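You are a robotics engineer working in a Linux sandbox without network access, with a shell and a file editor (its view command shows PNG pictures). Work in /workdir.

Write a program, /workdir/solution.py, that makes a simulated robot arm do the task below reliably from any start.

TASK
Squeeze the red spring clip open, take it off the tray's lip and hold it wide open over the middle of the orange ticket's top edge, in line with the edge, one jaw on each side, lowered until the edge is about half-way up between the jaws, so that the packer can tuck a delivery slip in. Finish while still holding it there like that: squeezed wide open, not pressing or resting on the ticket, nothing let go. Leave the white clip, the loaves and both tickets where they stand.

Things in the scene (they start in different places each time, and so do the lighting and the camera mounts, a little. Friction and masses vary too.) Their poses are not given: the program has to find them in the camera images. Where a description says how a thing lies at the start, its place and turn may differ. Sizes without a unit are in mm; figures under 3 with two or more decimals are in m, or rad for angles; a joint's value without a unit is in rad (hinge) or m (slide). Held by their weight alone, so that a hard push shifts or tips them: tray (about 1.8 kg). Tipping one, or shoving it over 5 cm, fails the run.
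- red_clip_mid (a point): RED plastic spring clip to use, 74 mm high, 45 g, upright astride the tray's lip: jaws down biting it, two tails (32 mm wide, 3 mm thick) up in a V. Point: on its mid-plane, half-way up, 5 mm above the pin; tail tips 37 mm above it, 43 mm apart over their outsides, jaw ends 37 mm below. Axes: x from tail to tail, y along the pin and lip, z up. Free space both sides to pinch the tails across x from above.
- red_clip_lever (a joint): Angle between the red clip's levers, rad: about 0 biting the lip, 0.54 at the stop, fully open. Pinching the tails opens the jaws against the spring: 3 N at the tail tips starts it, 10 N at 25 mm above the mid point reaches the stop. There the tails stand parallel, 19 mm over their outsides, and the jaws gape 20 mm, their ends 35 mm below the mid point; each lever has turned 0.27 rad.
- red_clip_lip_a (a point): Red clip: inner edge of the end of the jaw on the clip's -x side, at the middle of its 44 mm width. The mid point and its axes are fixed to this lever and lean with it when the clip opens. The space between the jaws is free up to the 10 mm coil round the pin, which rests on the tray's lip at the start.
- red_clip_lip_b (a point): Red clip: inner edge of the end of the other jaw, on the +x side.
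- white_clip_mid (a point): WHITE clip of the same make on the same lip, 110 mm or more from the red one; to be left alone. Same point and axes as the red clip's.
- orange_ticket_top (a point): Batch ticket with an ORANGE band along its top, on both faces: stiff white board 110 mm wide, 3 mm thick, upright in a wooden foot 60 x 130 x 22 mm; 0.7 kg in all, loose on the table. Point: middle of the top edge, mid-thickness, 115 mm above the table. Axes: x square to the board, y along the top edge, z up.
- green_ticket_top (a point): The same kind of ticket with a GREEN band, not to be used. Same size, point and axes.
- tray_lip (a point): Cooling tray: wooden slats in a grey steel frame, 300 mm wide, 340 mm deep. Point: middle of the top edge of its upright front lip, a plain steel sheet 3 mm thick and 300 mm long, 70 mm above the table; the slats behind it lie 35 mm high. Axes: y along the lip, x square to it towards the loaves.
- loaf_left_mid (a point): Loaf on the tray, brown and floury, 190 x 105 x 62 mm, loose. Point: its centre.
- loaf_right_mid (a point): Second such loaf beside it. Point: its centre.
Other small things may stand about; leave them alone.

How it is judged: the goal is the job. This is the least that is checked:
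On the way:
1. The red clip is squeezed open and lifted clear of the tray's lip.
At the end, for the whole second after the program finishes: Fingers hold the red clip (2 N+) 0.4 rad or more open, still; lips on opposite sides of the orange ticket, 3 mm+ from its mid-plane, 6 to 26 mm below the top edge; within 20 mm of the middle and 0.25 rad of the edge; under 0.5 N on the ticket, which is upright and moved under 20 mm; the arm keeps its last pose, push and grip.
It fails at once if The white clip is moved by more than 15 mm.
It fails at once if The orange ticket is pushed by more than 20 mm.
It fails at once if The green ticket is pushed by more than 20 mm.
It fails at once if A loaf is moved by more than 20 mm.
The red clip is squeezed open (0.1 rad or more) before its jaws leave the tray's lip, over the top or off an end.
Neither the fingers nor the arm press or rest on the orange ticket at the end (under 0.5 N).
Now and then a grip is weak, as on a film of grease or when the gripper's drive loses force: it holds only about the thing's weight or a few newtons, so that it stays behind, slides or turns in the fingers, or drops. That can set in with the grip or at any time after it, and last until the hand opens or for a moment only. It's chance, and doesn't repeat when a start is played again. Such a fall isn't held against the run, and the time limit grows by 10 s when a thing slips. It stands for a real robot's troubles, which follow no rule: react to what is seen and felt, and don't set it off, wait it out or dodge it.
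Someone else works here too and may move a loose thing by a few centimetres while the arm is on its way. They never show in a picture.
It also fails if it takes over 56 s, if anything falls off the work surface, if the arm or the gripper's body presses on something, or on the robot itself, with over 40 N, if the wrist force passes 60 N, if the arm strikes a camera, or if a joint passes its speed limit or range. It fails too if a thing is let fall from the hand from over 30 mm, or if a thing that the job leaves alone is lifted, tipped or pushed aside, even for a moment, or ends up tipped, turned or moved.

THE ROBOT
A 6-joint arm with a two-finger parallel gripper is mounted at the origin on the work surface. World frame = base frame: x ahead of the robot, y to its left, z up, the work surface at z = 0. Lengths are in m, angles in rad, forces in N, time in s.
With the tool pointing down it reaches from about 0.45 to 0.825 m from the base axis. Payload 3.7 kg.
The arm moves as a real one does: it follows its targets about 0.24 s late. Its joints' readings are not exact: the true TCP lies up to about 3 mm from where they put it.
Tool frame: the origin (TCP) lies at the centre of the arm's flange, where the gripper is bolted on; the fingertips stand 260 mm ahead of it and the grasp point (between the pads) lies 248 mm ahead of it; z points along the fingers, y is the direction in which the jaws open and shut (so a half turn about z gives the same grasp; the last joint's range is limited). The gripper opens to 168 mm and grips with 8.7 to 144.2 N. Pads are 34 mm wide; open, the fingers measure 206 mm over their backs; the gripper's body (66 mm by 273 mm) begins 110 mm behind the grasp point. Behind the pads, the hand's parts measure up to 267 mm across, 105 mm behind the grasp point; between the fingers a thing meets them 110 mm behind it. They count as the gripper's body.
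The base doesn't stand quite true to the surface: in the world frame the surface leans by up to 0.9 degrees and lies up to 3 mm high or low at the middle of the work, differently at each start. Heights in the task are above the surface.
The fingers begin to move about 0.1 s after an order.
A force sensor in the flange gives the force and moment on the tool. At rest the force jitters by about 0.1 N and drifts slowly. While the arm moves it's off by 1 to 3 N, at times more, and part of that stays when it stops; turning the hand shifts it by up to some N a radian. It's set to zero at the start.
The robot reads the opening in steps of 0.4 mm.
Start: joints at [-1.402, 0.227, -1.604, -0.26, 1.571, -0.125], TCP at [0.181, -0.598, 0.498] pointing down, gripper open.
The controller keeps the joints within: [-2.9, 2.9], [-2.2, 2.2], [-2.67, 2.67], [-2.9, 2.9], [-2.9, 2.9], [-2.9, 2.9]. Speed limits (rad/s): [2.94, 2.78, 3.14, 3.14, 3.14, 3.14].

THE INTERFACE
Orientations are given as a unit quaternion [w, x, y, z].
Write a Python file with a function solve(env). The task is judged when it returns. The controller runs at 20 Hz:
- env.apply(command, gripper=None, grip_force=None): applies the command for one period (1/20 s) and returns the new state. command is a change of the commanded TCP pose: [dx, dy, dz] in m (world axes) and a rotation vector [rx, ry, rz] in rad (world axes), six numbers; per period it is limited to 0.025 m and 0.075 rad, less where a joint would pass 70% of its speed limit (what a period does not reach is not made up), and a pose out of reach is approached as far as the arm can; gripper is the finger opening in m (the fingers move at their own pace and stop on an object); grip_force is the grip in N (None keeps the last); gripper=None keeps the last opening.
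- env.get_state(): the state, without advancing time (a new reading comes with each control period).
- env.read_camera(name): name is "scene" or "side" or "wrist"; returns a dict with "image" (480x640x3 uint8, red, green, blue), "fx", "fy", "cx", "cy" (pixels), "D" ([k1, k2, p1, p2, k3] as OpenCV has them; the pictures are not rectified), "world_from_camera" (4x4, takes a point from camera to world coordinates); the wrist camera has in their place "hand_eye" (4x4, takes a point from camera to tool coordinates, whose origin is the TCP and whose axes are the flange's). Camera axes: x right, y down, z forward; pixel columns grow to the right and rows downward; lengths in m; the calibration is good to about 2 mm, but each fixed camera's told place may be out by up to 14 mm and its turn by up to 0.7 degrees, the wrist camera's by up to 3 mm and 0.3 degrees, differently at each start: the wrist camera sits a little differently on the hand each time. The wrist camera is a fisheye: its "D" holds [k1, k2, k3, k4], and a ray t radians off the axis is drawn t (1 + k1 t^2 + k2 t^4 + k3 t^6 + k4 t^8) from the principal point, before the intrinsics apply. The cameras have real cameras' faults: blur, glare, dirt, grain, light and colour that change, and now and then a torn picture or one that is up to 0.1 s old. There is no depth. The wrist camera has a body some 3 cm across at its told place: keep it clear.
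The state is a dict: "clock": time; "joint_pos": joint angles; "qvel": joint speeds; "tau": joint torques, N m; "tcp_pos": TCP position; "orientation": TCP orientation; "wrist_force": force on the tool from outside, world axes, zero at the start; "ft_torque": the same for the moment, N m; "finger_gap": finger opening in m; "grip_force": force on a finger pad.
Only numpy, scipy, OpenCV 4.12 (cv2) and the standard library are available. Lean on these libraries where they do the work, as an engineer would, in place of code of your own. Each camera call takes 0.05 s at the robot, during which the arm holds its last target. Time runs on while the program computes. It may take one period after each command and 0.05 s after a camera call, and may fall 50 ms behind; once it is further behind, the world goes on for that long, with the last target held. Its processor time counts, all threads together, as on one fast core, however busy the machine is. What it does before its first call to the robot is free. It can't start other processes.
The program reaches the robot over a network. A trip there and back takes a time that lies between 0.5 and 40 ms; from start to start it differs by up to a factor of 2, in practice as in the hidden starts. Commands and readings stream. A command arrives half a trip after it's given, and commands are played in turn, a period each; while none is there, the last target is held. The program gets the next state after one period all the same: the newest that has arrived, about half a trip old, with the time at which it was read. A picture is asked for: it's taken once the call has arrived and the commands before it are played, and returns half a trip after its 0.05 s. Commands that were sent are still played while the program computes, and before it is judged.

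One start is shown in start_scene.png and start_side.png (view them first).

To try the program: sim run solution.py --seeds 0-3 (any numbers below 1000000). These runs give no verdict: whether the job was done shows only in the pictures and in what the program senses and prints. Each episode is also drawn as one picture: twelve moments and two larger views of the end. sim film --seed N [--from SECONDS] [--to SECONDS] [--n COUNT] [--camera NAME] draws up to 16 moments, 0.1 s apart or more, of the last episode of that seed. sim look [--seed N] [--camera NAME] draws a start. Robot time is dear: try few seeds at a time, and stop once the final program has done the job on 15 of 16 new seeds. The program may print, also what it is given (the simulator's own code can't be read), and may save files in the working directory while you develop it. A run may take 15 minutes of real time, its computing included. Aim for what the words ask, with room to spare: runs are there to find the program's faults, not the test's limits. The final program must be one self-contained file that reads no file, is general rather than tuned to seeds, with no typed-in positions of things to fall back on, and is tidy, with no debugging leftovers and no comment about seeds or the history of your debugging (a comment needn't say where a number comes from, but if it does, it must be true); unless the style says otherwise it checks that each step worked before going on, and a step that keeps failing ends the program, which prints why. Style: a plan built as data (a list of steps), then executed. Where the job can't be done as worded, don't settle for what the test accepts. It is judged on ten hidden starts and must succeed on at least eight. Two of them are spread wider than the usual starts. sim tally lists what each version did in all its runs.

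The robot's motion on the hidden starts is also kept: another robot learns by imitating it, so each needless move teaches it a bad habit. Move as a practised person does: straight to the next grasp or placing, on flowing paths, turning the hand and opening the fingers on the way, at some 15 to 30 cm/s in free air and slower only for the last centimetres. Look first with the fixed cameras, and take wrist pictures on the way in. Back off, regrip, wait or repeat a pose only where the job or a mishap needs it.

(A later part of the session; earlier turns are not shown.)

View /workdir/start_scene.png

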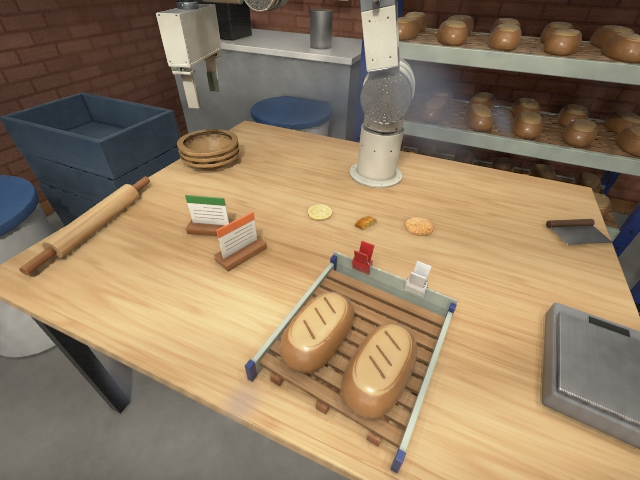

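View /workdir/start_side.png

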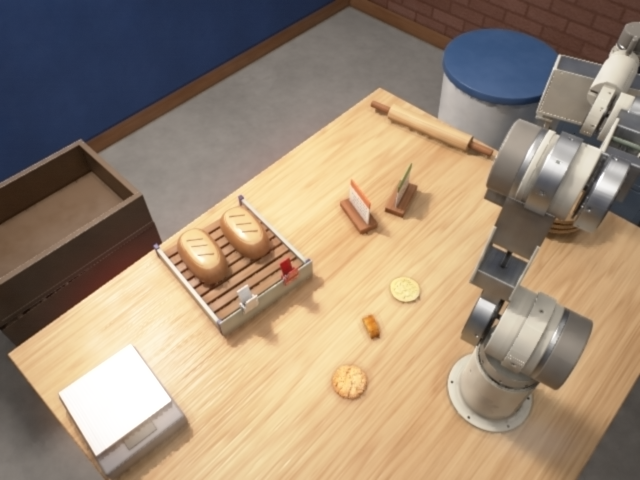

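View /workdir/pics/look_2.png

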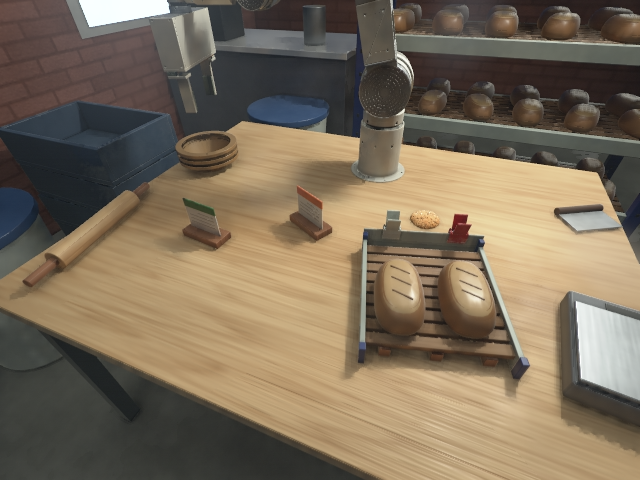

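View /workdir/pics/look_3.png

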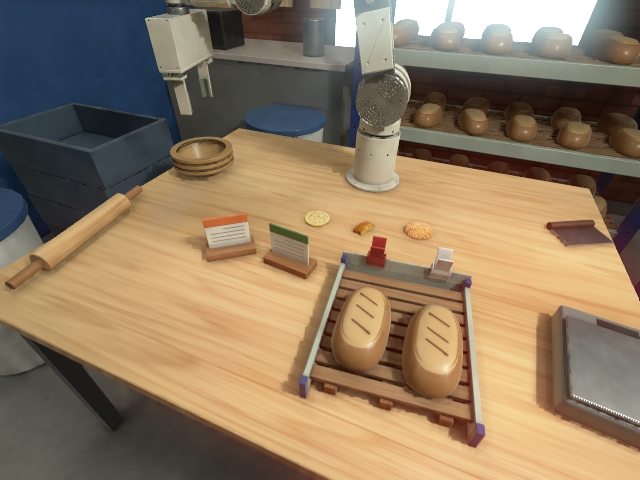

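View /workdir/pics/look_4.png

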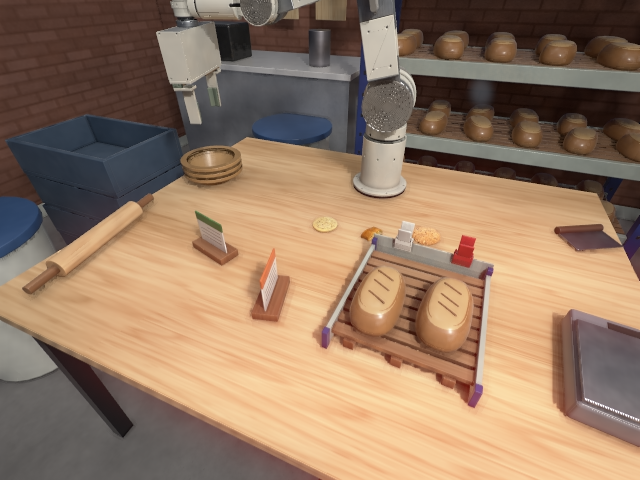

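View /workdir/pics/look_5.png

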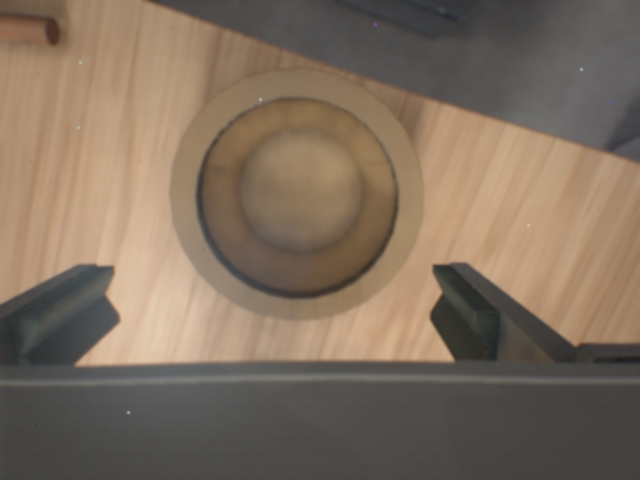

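```bash
cd /workdir; mkdir -p data; cat > grab.py <<'E'
import pickle,time,numpy as np,glob
def solve(env):
    d={'state':env.get_state()}
    for n in ('scene','side','wrist'):
        d[n]=env.read_camera(n)
    k=len(glob.glob('/workdir/data/g_*.pkl'))
    pickle.dump(d,open('/workdir/data/g_%d.pkl'%time.time_ns(),'wb'))
    np.set_printoptions(precision=4,suppress=True)
    print(d['state'])
    for n in ('scene','side','wrist'):
        print(n,{k:v for k,v in d[n].items() if k!='image'})
E
time sim run grab.py --seeds 0-1; ls data pics
```

```text
seed 0: ran (1.47 s)
  peaks (forces smoothed over 0.04 s; joint_speed as a share of its limit): {'wrist_N': 0.03, 'joint_speed': 0.0}
  printed:
    {'clock': 0.0, 'joint_pos': array([-1.4021,  0.2272, -1.6042, -0.2595,  1.5708, -0.1252]), 'qvel': array([ 0.0007, -0.0003, -0.0012, -0.0005, -0.001 , -0.0001]), 'tau': array([ -0.1333, -44.4555,  37.093 ,  -8.8016,  -0.0139,   0.0033]), 'tcp_pos': array([ 0.181 , -0.5983,  0.4979]), 'orientation': array([-0.0004,  0.803 , -0.596 , -0.0004]), 'wrist_force': array([0., 0., 0.]), 'ft_torque': array([-0.0001, -0.0011,  0.0007]), 'grip_force': 0.0, 'finger_gap': 0.168021}
    scene {'fx': 332.17777777777775, 'fy': 332.17777777777775, 'cx': 319.5, 'cy': 239.5, 'D': array([ 0.001 , -0.0002,  0.    ,  0.    ,  0.    ]), 'world_from_camera': array([[-0.3375,  0.5806, -0.7409,  1.1375],
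           [ 0.9411,  0.226 , -0.2515,  0.1991],
           [ 0.0214, -0.7822, -0.6227,  0.6128],
           [ 0.    ,  0.    ,  0.    ,  1.    ]])}
    side {'fx': 536.07, 'fy': 536.07, 'cx': 319.5, 'cy': 239.5, 'D': array([0., 0., 0., 0., 0.]), 'world_from_camera': array([[-0.7156, -0.5498,  0.4308, -0.0706],
           [-0.6984,  0.5699, -0.4329,  0.6328],
           [-0.0074, -0.6107, -0.7918,  1.2499],
           [ 0.    ,  0.    ,  0.    ,  1.    ]])}
    wrist {'fx': 423.4, 'fy': 424.4666666666667, 'cx': 319.5, 'cy': 239.5, 'D': array([ 0.37  ,  1.0895, -2.0858,  0.9109]), 'hand_eye': array([[-0.0002, -0.9704, -0.2414,  0.0811],
           [ 1.    , -0.    , -0.0006,  0.0249],
           [ 0.0005, -0.2414,  0.9704,  0.0388],
           [ 0.    ,  0.    ,  0.    ,  1.    ]])}
seed 1: ran (1.46 s)
  peaks (forces smoothed over 0.04 s; joint_speed as a share of its limit): {'wrist_N': 0.02, 'joint_speed': 0.0}
  printed:
    {'clock': 0.0, 'joint_pos': array([-1.4021,  0.2272, -1.605 , -0.2596,  1.5708, -0.1251]), 'qvel': array([-0.0002,  0.0003, -0.0017, -0.0009,  0.0011,  0.0009]), 'tau': array([  0.5627, -44.7336,  33.6218,  -8.7692,   0.0413,   0.0077]), 'tcp_pos': array([ 0.181 , -0.5982,  0.4975]), 'orientation': array([-0.0006,  0.803 , -0.596 , -0.0007]), 'wrist_force': array([0., 0., 0.]), 'ft_torque': array([0.0132, 0.0088, 0.005 ]), 'grip_force': 0.0, 'finger_gap': 0.168021}
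    scene {'fx': 332.17777777777775, 'fy': 332.17777777777775, 'cx': 319.5, 'cy': 239.5, 'D': array([ 0.001 , -0.0002,  0.    ,  0.    ,  0.    ]), 'world_from_camera': array([[-0.377 ,  0.5965, -0.7085,  1.1323],
           [ 0.9262,  0.2352, -0.2948,  0.2278],
           [-0.0092, -0.7674, -0.6411,  0.594 ],
           [ 0.    ,  0.    ,  0.    ,  1.    ]])}
    side {'fx': 536.07, 'fy': 536.07, 'cx': 319.5, 'cy': 239.5, 'D': array([0., 0., 0., 0., 0.]), 'world_from_camera': array([[-0.7304, -0.5472,  0.4088, -0.0388],
           [-0.683 ,  0.5751, -0.4504,  0.6408],
           [ 0.0114, -0.6082, -0.7937,  1.2454],
           [ 0.    ,  0.    ,  0.    ,  1.    ]])}
    wrist {'fx': 423.4, 'fy': 424.4666666666667, 'cx': 319.5, 'cy': 239.5, 'D': array([ 0.37  ,  1.0895, -2.0858,  0.9109]), 'hand_eye': array([[-0.0002, -0.9704, -0.2414,  0.0811],
           [ 1.    , -0.    , -0.0006,  0.0249],
           [ 0.0005, -0.2414,  0.9704,  0.0388],
           [ 0.    ,  0.    ,  0.    ,  1.    ]])}
2 run
data:
g_1799220894699741181.pkl
g_1799220894800950906.pkl

pics:
look_1.png
look_2.png
look_3.png
look_4.png
look_5.png

real	0m2.290s
user	0m0.018s
sys	0m0.009s
```

```bash
cd /workdir; sim run grab.py --seeds 2-23 | grep -c ran; cat > mont.py <<'E'
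import pickle,glob,cv2,numpy as np
fs=sorted(glob.glob('data/g_*.pkl'))
D=[pickle.load(open(f,'rb')) for f in fs]
for n,box in(('scene',(130,150,560,400)),('side',(100,110,530,400))):
  for h in range(2):
    t=[]
    for i,d in enumerate(D[h*12:h*12+12]):
        im=d[n]['image'][box[1]:box[3],box[0]:box[2],::-1].copy()
        cv2.putText(im,str(i+h*12),(5,20),0,.7,(0,255,255),2);t.append(im)
    cv2.imwrite(f'pics/m_{n}{h}.png',np.vstack([np.hstack(t[i:i+4]) for i in range(0,12,4)]))
E
python3 mont.py
```

View /workdir/pics/m_scene0.png

View /workdir/pics/m_side0.png

View /workdir/pics/m_scene1.png

View /workdir/pics/m_side1.png

```text
22
```

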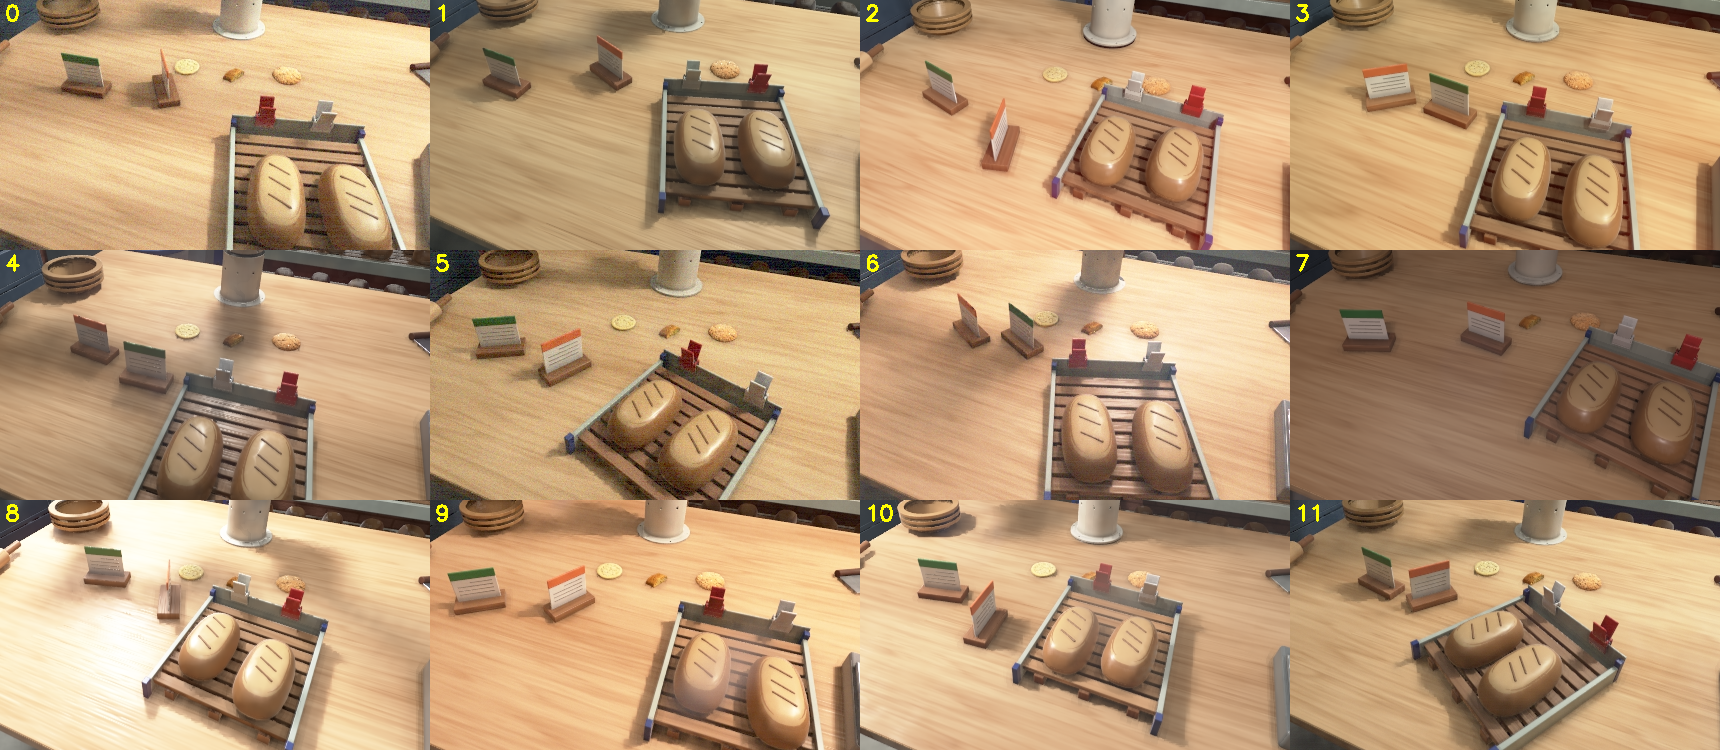

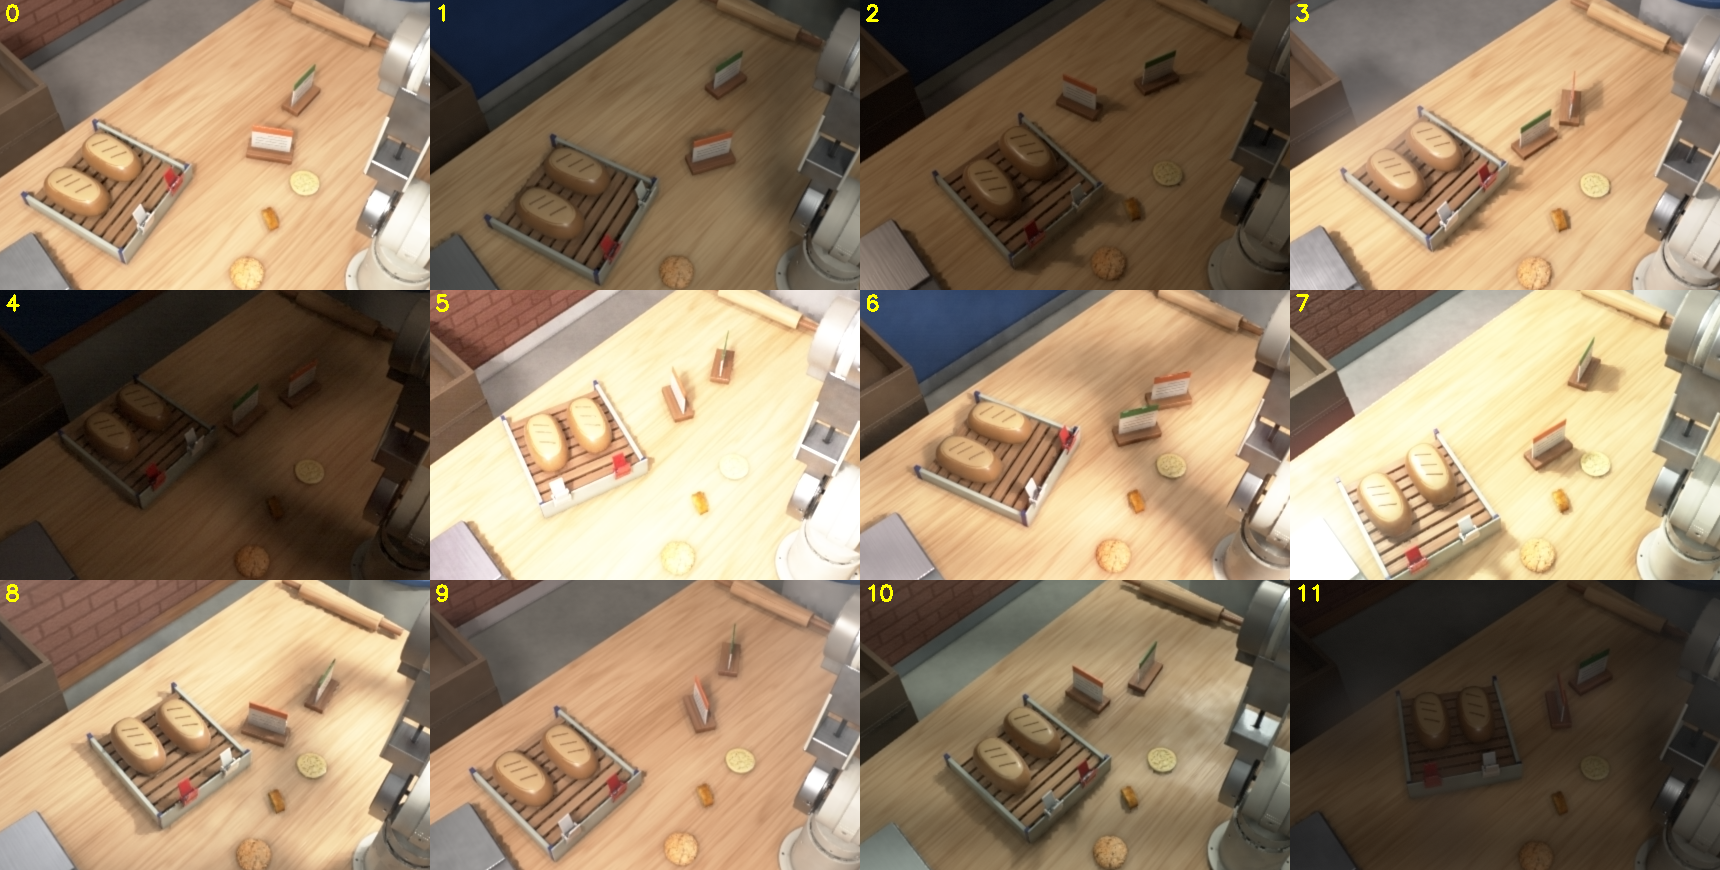

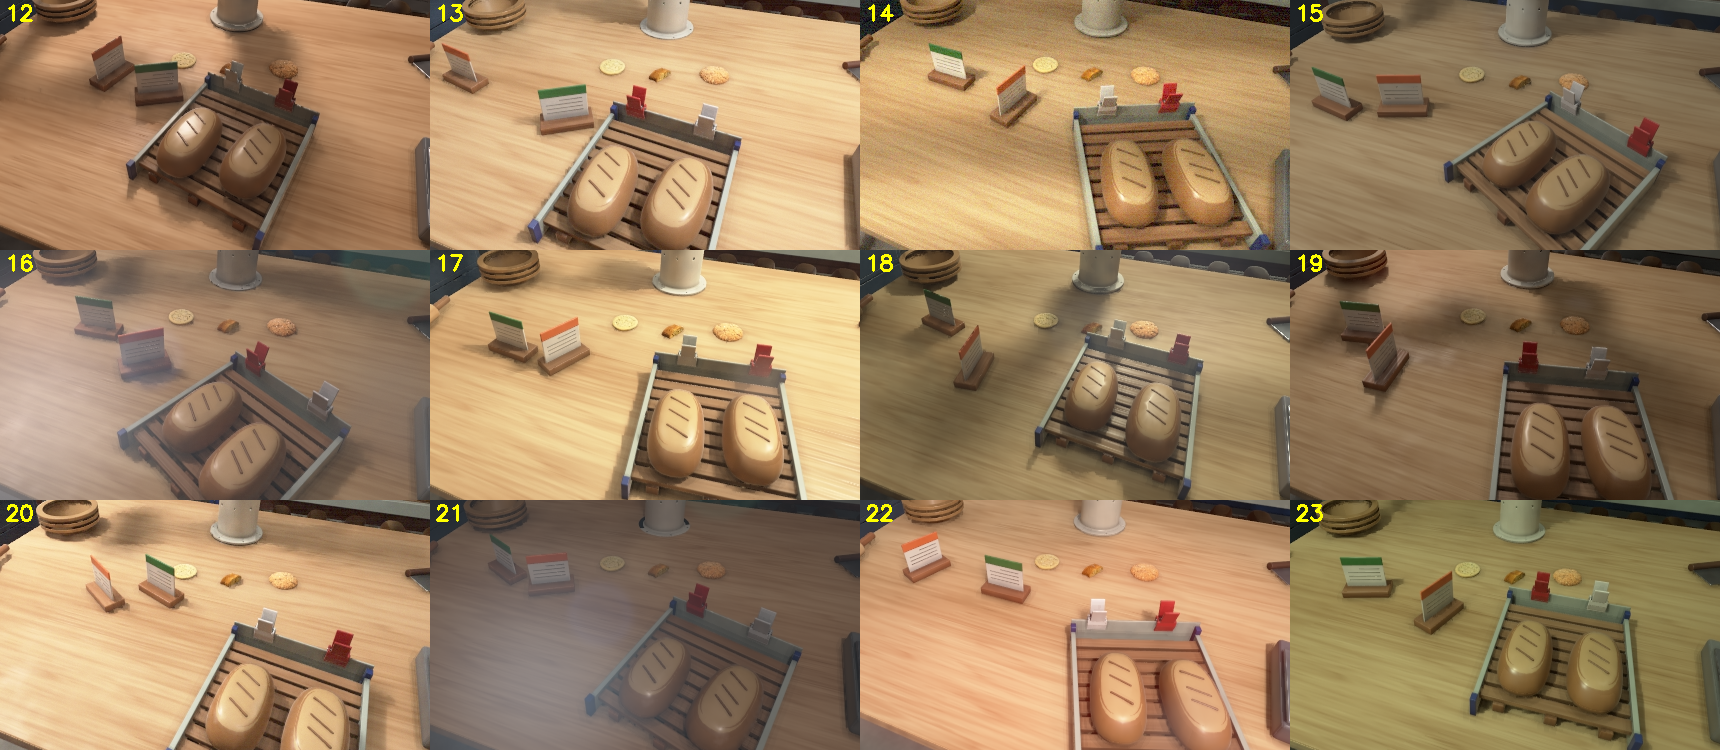

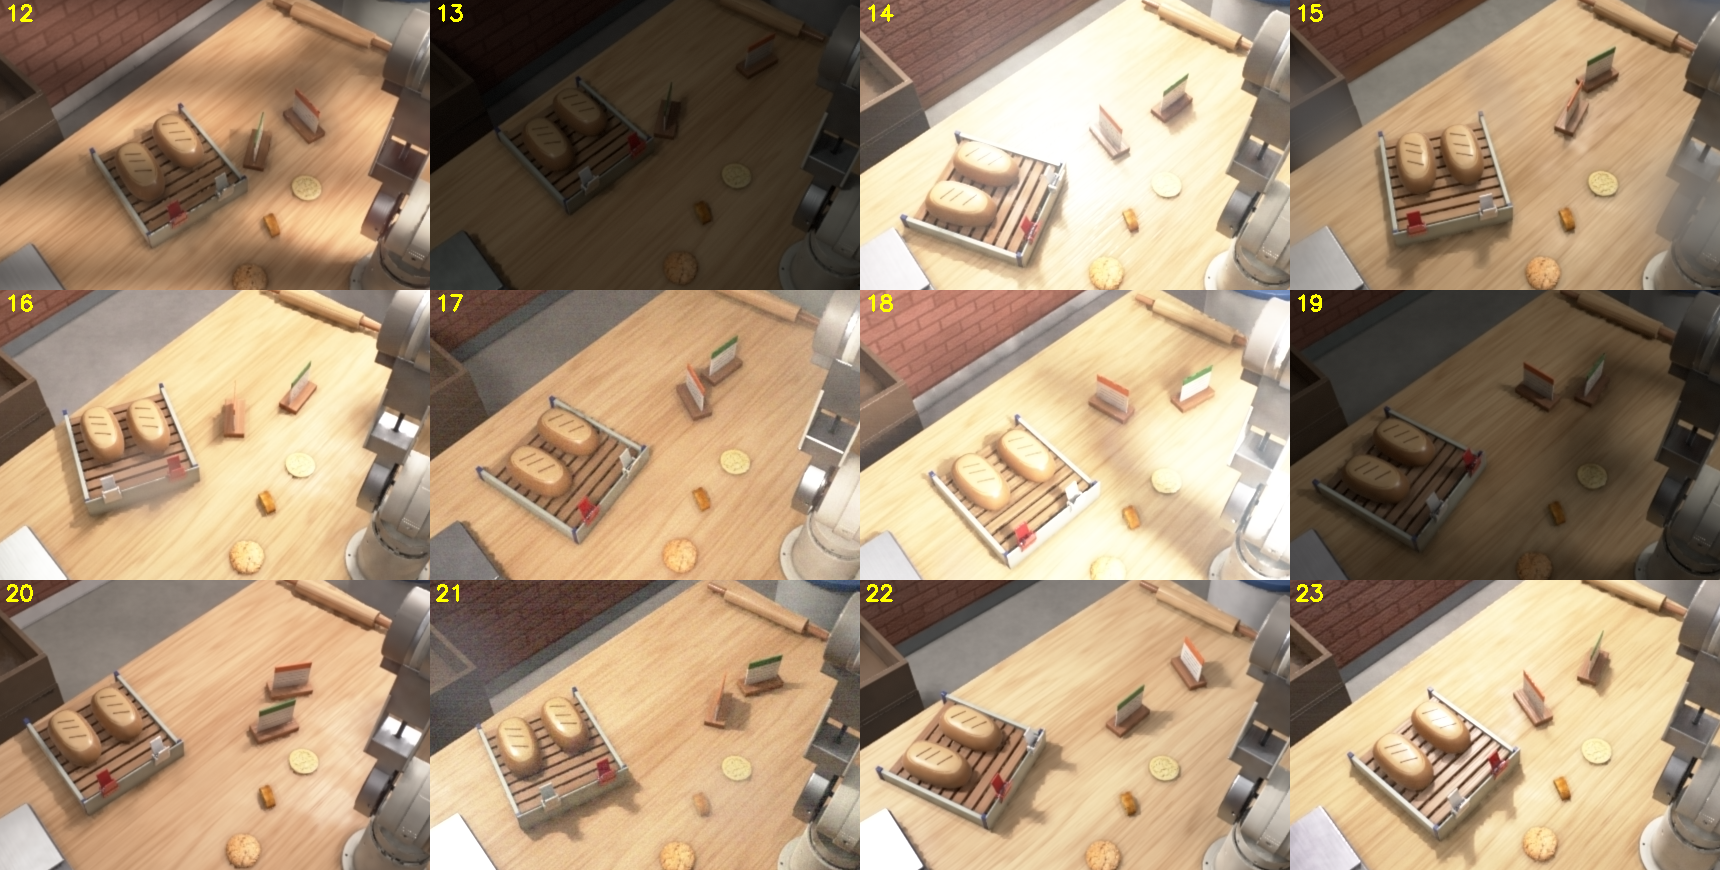

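```bash
cd /workdir; cat > t1.py <<'E'
import pickle,glob,cv2,numpy as np
fs=sorted(glob.glob('data/g_*.pkl'))
D=[pickle.load(open(f,'rb')) for f in fs]
def back(c,uv,z):
    T=c['world_from_camera'];r=T[:3,:3]@np.array([(uv[0]-c['cx'])/c['fx'],(uv[1]-c['cy'])/c['fy'],1])
    return T[:3,3]+r*(z-T[2,3])/r[2]
t=[]
for i,d in enumerate(D):
    o=[]
    for n,box in(('scene',(130,180,560,400)),('side',(100,190,400,400))):
        im=cv2.GaussianBlur(d[n]['image'].astype(np.float32),(0,0),2)
        L=np.log(im+5); f=(L[...,0]-2*L[...,1]+L[...,2])[box[1]:box[3],box[0]:box[2]]
        v,u=np.unravel_index(f.argmax(),f.shape);o.append(back(d[n],(u+box[0],v+box[1]),.09)[:2].round(3));o.append(round(float(f.max()),2))
    print(i,o,np.hypot(*o[0]).round(3))
    L=np.log(cv2.GaussianBlur(d['scene']['image'].astype(np.float32),(0,0),.8)+5)[150:400,130:560]
    L-=np.median(L.reshape(-1,3),0)
    a=L[...,0]-L[...,1];b=L[...,1]-L[...,2]
    t.append(np.dstack([128-b*250,128+L[...,1]*100,128+a*250]).clip(0,255).astype(np.uint8))
cv2.imwrite('pics/a.png',np.vstack([np.hstack(t[i:i+4]) for i in range(8,24,4)]))
E
python3 t1.py
```

View /workdir/pics/a.png

```text
0 [array([0.487, 0.184]), 0.82, array([0.544, 0.197]), 0.98] 0.521
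1 [array([0.37 , 0.295]), 1.04, array([0.398, 0.299]), 1.05] 0.473
2 [array([0.389, 0.316]), 1.15, array([0.43 , 0.312]), 1.28] 0.501
3 [array([0.474, 0.144]), 1.03, array([0.537, 0.15 ]), 0.89] 0.495
4 [array([0.517, 0.244]), 1.17, array([0.567, 0.251]), 1.26] 0.572
5 [array([0.478, 0.154]), 1.59, array([0.529, 0.153]), 1.01] 0.502
6 [array([0.51 , 0.072]), 0.82, array([0.562, 0.089]), 0.87] 0.515
7 [array([0.371, 0.463]), 1.12, array([0.448, 0.445]), 0.89] 0.593
8 [array([0.448, 0.233]), 1.26, array([0.476, 0.217]), 0.97] 0.505
9 [array([0.423, 0.246]), 1.18, array([0.464, 0.266]), 0.91] 0.489
10 [array([0.396, 0.119]), 0.49, array([0.438, 0.123]), 0.73] 0.413
11 [array([0.548, 0.295]), 1.21, array([0.591, 0.282]), 0.74] 0.622
12 [array([0.451, 0.23 ]), 1.06, array([0.515, 0.237]), 0.8] 0.506
13 [array([0.519, 0.064]), 1.18, array([0.553, 0.063]), 1.31] 0.523
14 [array([0.426, 0.285]), 1.18, array([0.465, 0.297]), 0.64] 0.513
15 [array([0.514, 0.39 ]), 0.98, array([0.546, 0.368]), 1.19] 0.645
16 [array([0.519, 0.197]), 0.72, array([0.565, 0.154]), 0.4] 0.555
17 [array([0.432, 0.302]), 0.72, array([0.487, 0.297]), 1.05] 0.527
18 [array([0.418, 0.321]), 0.43, array([0.445, 0.326]), 0.79] 0.527
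19 [array([0.519, 0.13 ]), 1.53, array([0.574, 0.139]), 1.06] 0.535
20 [array([0.554, 0.367]), 1.19, array([0.623, 0.36 ]), 1.1] 0.665
21 [array([0.482, 0.206]), 0.75, array([0.521, 0.203]), 0.95] 0.524
22 [array([0.511, 0.291]), 1.21, array([0.544, 0.298]), 1.01] 0.588
23 [array([0.413, 0.16 ]), 0.9, array([0.463, 0.16 ]), 0.97] 0.443
```

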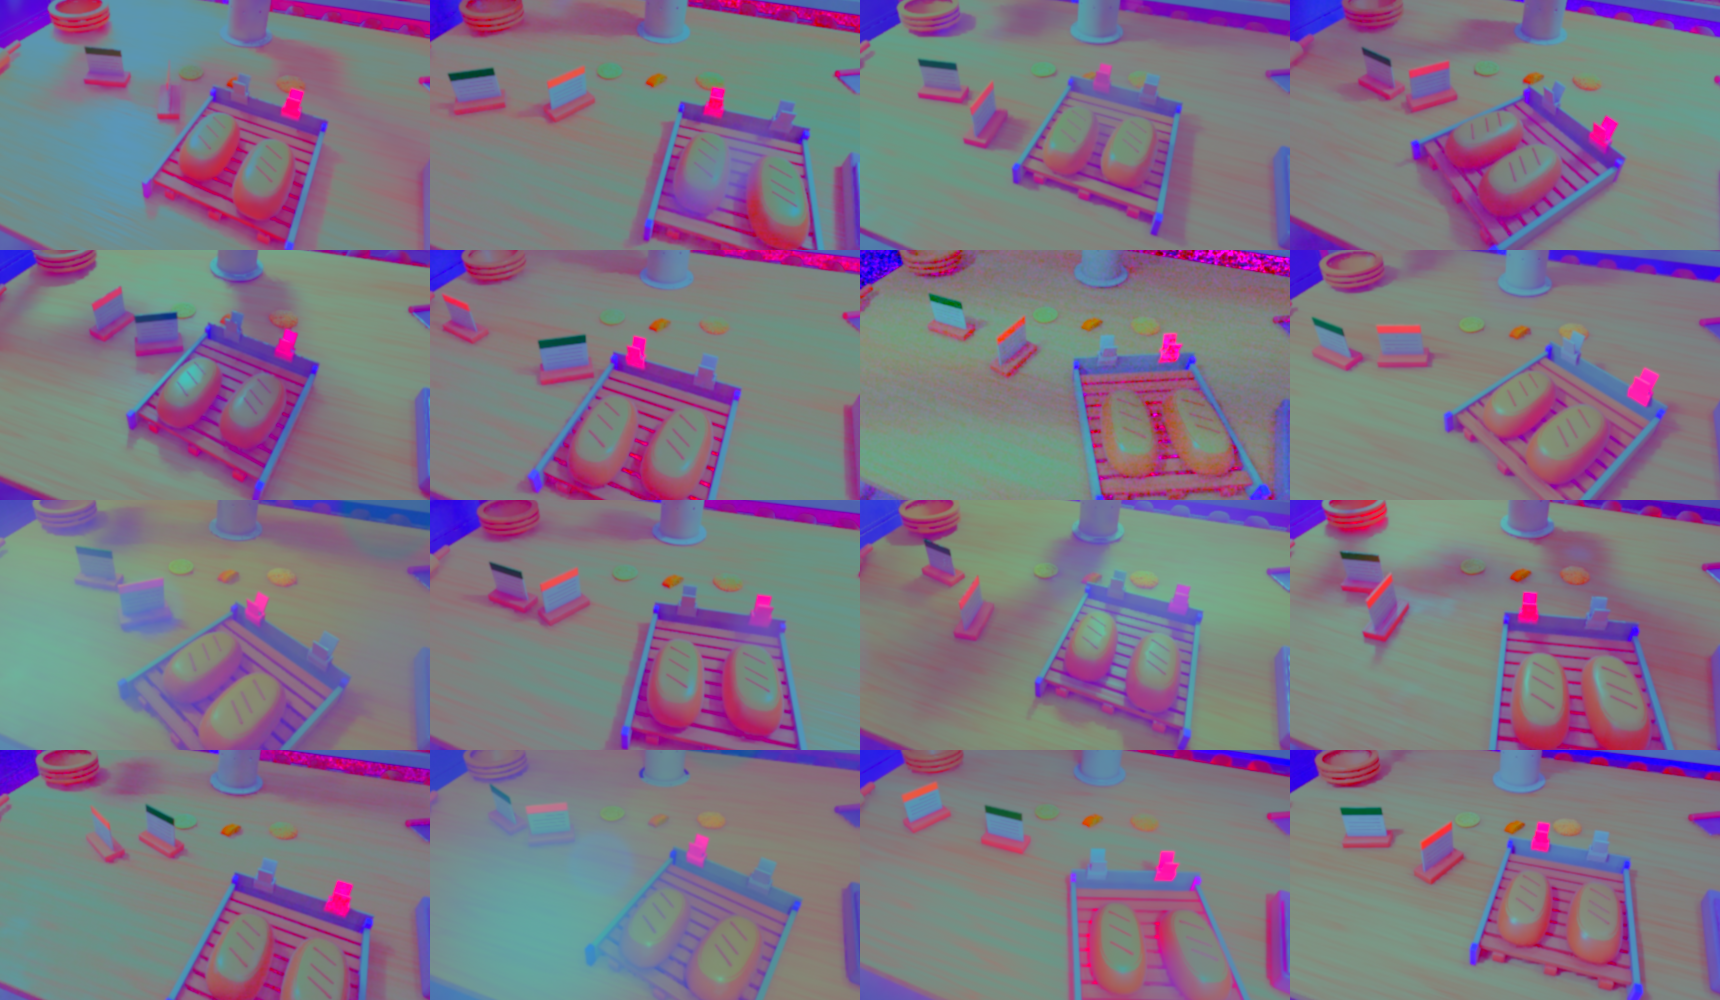

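```bash
cd /workdir; cat > t2.py <<'E'
import pickle,glob,cv2,numpy as np
fs=sorted(glob.glob('data/g_*.pkl'))
d=pickle.load(open(fs[0],'rb'))
def ray(c,uv):
    T=c['world_from_camera'];return T[:3,3],T[:3,:3]@np.array([(uv[0]-c['cx'])/c['fx'],(uv[1]-c['cy'])/c['fy'],1])
def back(c,uv,z):
    o,r=ray(c,uv);return (o+r*(z-o[2])/r[2]).round(3)
s=d['scene']
print(back(s,(365,268),.07),back(s,(492,279),.07),back(s,(397,260),.08),back(s,(292,199),.115),back(s,(298,215),.115))
s=d['side']
print(back(s,(350,236),.115),back(s,(394,240),.115),back(s,(273,290),.08))
E
python3 t2.py
```

```text
[0.555 0.118 0.07 ] [0.485 0.403 0.07 ] [0.51  0.185 0.08 ] [ 0.4   -0.137  0.115] [ 0.468 -0.09   0.115]
[ 0.496 -0.053  0.115] [ 0.402 -0.124  0.115] [0.537 0.194 0.08 ]
```

```bash
cd /workdir; cat > ex1.py <<'E'
import pickle,time,numpy as np
from scipy.spatial.transform import Rotation as Rot
def R(yaw): 
    c,s=np.cos(yaw),np.sin(yaw);return np.array([[c,s,0],[s,-c,0],[0,0,-1.]])
def solve(env):
    s=env.get_state();log=[];pics=[]
    P=dict(p=s['tcp_pos'].copy(),R=Rot.from_quat(s['orientation'],scalar_first=True))
    def go(p,yaw,T,g=None,f=None,wait=10):
        p0=P['p'].copy();R0=P['R'];rv=(Rot.from_matrix(R(yaw))*R0.inv()).as_rotvec();n=int(T*20)
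        for i in range(1,n+wait+1):
            u=min(i/n,1);u=u*u*(3-2*u);q=p0+(np.array(p)+[0,0,.248]-p0)*u;Rq=Rot.from_rotvec(rv*u)*R0
            s=env.apply(np.r_[q-P['p'],(Rq*P['R'].inv()).as_rotvec()],g,f);P['p']=q;P['R']=Rq;log.append((q,s))
    def pic(all=False):
        c=env.read_camera('wrist');c['state']=env.get_state();pics.append(c)
        if all:c['scene']=env.read_camera('scene');c['side']=env.read_camera('side')
    y=np.radians(-76)
    go([.47,-.15,.25],y,2.5,.08);pic()
    go([.522,.19,.25],y,2);pic()
    go([.522,.19,.19],y,.8);pic()
    go([.522,.19,.15],y,.8);pic(True)
    pickle.dump((log,pics),open('/workdir/data/ex1.pkl','wb'))
E
sim run ex1.py --seeds 0; python3 -c "
import pickle,cv2,numpy as np
np.set_printoptions(precision=4,suppress=True,linewidth=200)
log,p=pickle.load(open('data/ex1.pkl','rb'))
I=[c['image'][...,::-1] for c in p]
cv2.imwrite('pics/a.png',np.vstack([np.hstack(I[:2]),np.hstack(I[2:])]))
cv2.imwrite('pics/b.png',cv2.resize(I[3][100:380,130:480],None,fx=4,fy=4,interpolation=cv2.INTER_CUBIC))
for q,s in log[::3]:print(round(s['clock'],3),q,s['tcp_pos']-q,s['joint_pos'][[0,5]],s['wrist_force'].round(1),round(s['finger_gap'],4))
"
```

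View /workdir/pics/a.png

View /workdir/pics/b.png

```text
seed 0: ran (9.76 s)
  peaks (forces smoothed over 0.04 s; joint_speed as a share of its limit): {'wrist_N': 1.11, 'joint_speed': 0.21}
seed 0 drawn, picture: /workdir/pics/film_25_0.png
1 run
0.05 [ 0.1814 -0.5978  0.4979] [-0.0004 -0.0005 -0.    ] [-1.4021 -0.1251] [-0.  -0.1  0. ] 0.168
0.2 [ 0.1863 -0.5902  0.4979] [-0.0052 -0.008   0.0001] [-1.4019 -0.125 ] [-0.7 -0.5  0.1] 0.1596
0.35 [ 0.1964 -0.5744  0.4979] [-0.0128 -0.0195 -0.0001] [-1.3967 -0.118 ] [-1.  -0.3  0.3] 0.1372
0.5 [ 0.2111 -0.5517  0.4979] [-0.0197 -0.0305  0.0001] [-1.3809 -0.1011] [-0.8 -1.2  0. ] 0.1135
0.65 [ 0.2295 -0.5232  0.4979] [-0.0258 -0.0403  0.0007] [-1.3544 -0.0732] [-1.   0.1  0.2] 0.0903
0.8 [ 0.2508 -0.49    0.4979] [-0.0309 -0.0487  0.001 ] [-1.3176 -0.0338] [-1.2 -0.6 -0.6] 0.0804
0.95 [ 0.2745 -0.4533  0.4979] [-0.035  -0.0554  0.0014] [-1.2699  0.0173] [-1.2 -1.7 -0.7] 0.08
1.1 [ 0.2996 -0.4143  0.4979] [-0.0378 -0.0601  0.0017] [-1.211   0.0799] [-0.4 -0.6 -0.6] 0.08
1.25 [ 0.3255 -0.3742  0.498 ] [-0.0394 -0.0631  0.0022] [-1.1413  0.1536] [-0.7 -0.6  0.1] 0.08
1.4 [ 0.3514 -0.334   0.498 ] [-0.04   -0.0641  0.0023] [-1.0619  0.2372] [-0.2  1.3 -0.8] 0.08
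1.55 [ 0.3765 -0.295   0.498 ] [-0.0394 -0.0632  0.0023] [-0.9749  0.3281] [-0.2  0.5 -0. ] 0.08
1.7 [ 0.4002 -0.2583  0.498 ] [-0.0377 -0.0604  0.0023] [-0.8837  0.4233] [-0.1 -0.2 -0.3] 0.08
1.85 [ 0.4216 -0.2252  0.498 ] [-0.0349 -0.0558  0.0023] [-0.7923  0.5183] [ 1.  -0.3 -0.7] 0.08
2.0 [ 0.4399 -0.1966  0.498 ] [-0.031  -0.0491  0.0021] [-0.7054  0.6085] [ 0.4 -0.3  0.4] 0.08
2.15 [ 0.4546 -0.1739  0.498 ] [-0.0264 -0.0402  0.0012] [-0.6274  0.6894] [-0.4  1.1 -0.9] 0.08
2.3 [ 0.4647 -0.1581  0.498 ] [-0.0201 -0.0298  0.001 ] [-0.5623  0.757 ] [0.3 1.3 0.4] 0.08
2.45 [ 0.4697 -0.1505  0.498 ] [-0.0125 -0.0175  0.0008] [-0.5131  0.8079] [ 0.3  1.3 -0.5] 0.08
2.6 [ 0.47  -0.15   0.498] [-0.0049 -0.0062  0.0007] [-0.4837  0.8395] [ 0.5  0.2 -0.3] 0.08
2.75 [ 0.47  -0.15   0.498] [-0.0016 -0.0021  0.0004] [-0.473   0.8528] [ 0.1  0.1 -0.7] 0.08
2.9 [ 0.47  -0.15   0.498] [-0.0008 -0.0011  0.0006] [-0.4703  0.8572] [ 0.3 -0.6 -0.2] 0.08
3.117 [ 0.4701 -0.1494  0.498 ] [-0.0004 -0.001   0.0006] [-0.4685  0.8588] [ 0.6 -0.4 -0.5] 0.08
3.267 [ 0.4715 -0.1405  0.498 ] [-0.0015 -0.0092  0.0006] [-0.467   0.8603] [ 0.4 -0.8 -0. ] 0.08
3.417 [ 0.4742 -0.1224  0.498 ] [-0.0029 -0.0224  0.0007] [-0.4568  0.8713] [-0.5 -1.6  0. ] 0.08
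3.567 [ 0.4781 -0.0969  0.498 ] [-0.0048 -0.0345  0.0008] [-0.4301  0.8977] [ 0.1 -2.3 -0.3] 0.08
3.717 [ 0.4829 -0.0656  0.498 ] [-0.0064 -0.0444  0.0009] [-0.387   0.9399] [-0.2 -1.4 -0.6] 0.08
3.867 [ 0.4883 -0.0303  0.498 ] [-0.0074 -0.0522  0.0011] [-0.3303  0.996 ] [ 0.7 -0.7 -0.7] 0.08
4.017 [0.4941 0.0073 0.498 ] [-0.0086 -0.0572  0.0008] [-0.2629  1.063 ] [-0.4  0.5  0.2] 0.08
4.167 [0.4999 0.0454 0.498 ] [-0.0091 -0.0596  0.0006] [-0.1883  1.1372] [-0.1 -2.  -0.4] 0.08
4.317 [0.5055 0.0824 0.498 ] [-0.009  -0.0592  0.0006] [-0.1108  1.2141] [ 0.2 -0.2 -0.3] 0.08
4.467 [0.5108 0.1166 0.498 ] [-0.0086 -0.0561  0.0006] [-0.0349  1.2895] [ 0.3  0.7 -1. ] 0.08
4.617 [0.5153 0.1461 0.498 ] [-0.0079 -0.0501  0.0005] [0.0354 1.3594] [ 0.1 -0.6 -0.3] 0.08
4.767 [0.5188 0.1693 0.498 ] [-0.0068 -0.0413  0.0003] [0.0968 1.4203] [-0.7 -1.1  0. ] 0.08
4.917 [0.5212 0.1845 0.498 ] [-0.0053 -0.0297  0.0002] [0.1464 1.4696] [0.8 0.5 0. ] 0.08
5.067 [0.522 0.19  0.498] [-0.0029 -0.0158  0.0002] [0.1809 1.5049] [ 0.7 -0.2 -1. ] 0.08
5.217 [0.522 0.19  0.498] [-0.0009 -0.0054  0.0001] [0.199  1.5244] [ 0.7 -0.3  0.2] 0.08
5.367 [0.522 0.19  0.498] [-0.0003 -0.002   0.0005] [0.2048 1.5317] [ 0.4 -0.1 -0.2] 0.08
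5.517 [0.522 0.19  0.498] [-0.0001 -0.0011  0.0008] [0.2064 1.534 ] [ 0.1 -0.8 -0.1] 0.08
5.725 [0.522  0.19   0.4954] [-0.     -0.0003  0.0032] [0.2077 1.5348] [ 0.5 -0.7 -0.2] 0.08
5.875 [0.522  0.19   0.4841] [ 0.0003 -0.      0.0143] [0.2082 1.5349] [ 0.7 -0.5  1.1] 0.08
6.025 [0.522 0.19  0.468] [0.0002 0.0001 0.0227] [0.2084 1.535 ] [0.2 0.6 1.3] 0.08
6.175 [0.522  0.19   0.4519] [0.0002 0.0001 0.0249] [0.2084 1.535 ] [ 0.  -0.2  1.4] 0.08
6.325 [0.522  0.19   0.4406] [0.0003 0.0002 0.0206] [0.2085 1.535 ] [-0.3 -0.3  1. ] 0.08
6.475 [0.522 0.19  0.438] [0.0003 0.0001 0.0097] [0.2084 1.535 ] [-0.1  0.3 -0.1] 0.08
6.625 [0.522 0.19  0.438] [0.0002 0.0001 0.003 ] [0.2084 1.535 ] [-0.1  0.1 -0.2] 0.08
6.775 [0.522 0.19  0.438] [0.0001 0.0001 0.0017] [0.2085 1.5349] [0.2 0.2 0.1] 0.08
6.925 [0.522 0.19  0.438] [-0.      0.0001  0.0013] [0.2084 1.535 ] [-0.   0.6  0.2] 0.08
7.142 [0.522  0.19   0.4343] [0.     0.0001 0.0044] [0.2084 1.535 ] [0.  0.4 0.5] 0.08
7.292 [0.522  0.19   0.4253] [0.     0.0001 0.0115] [0.2085 1.535 ] [0.  0.1 0.4] 0.08
7.442 [0.522  0.19   0.4143] [0.     0.0001 0.0161] [0.2085 1.535 ] [0.1 0.3 0.2] 0.08
7.592 [0.522  0.19   0.4042] [0.0001 0.0001 0.0162] [0.2085 1.535 ] [ 0.5  0.2 -0.1] 0.08
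7.742 [0.522  0.19   0.3984] [0.0001 0.0002 0.0117] [0.2086 1.5349] [ 0.3  0.5 -0. ] 0.08
7.892 [0.522 0.19  0.398] [0.0001 0.0002 0.0045] [0.2085 1.535 ] [ 0.8  0.3 -0. ] 0.08
8.042 [0.522 0.19  0.398] [0.     0.0002 0.0017] [0.2086 1.5349] [ 0.3  0.2 -0. ] 0.08
8.192 [0.522 0.19  0.398] [-0.      0.0001  0.0013] [0.2086 1.535 ] [0.5 0.2 0.6] 0.08
```

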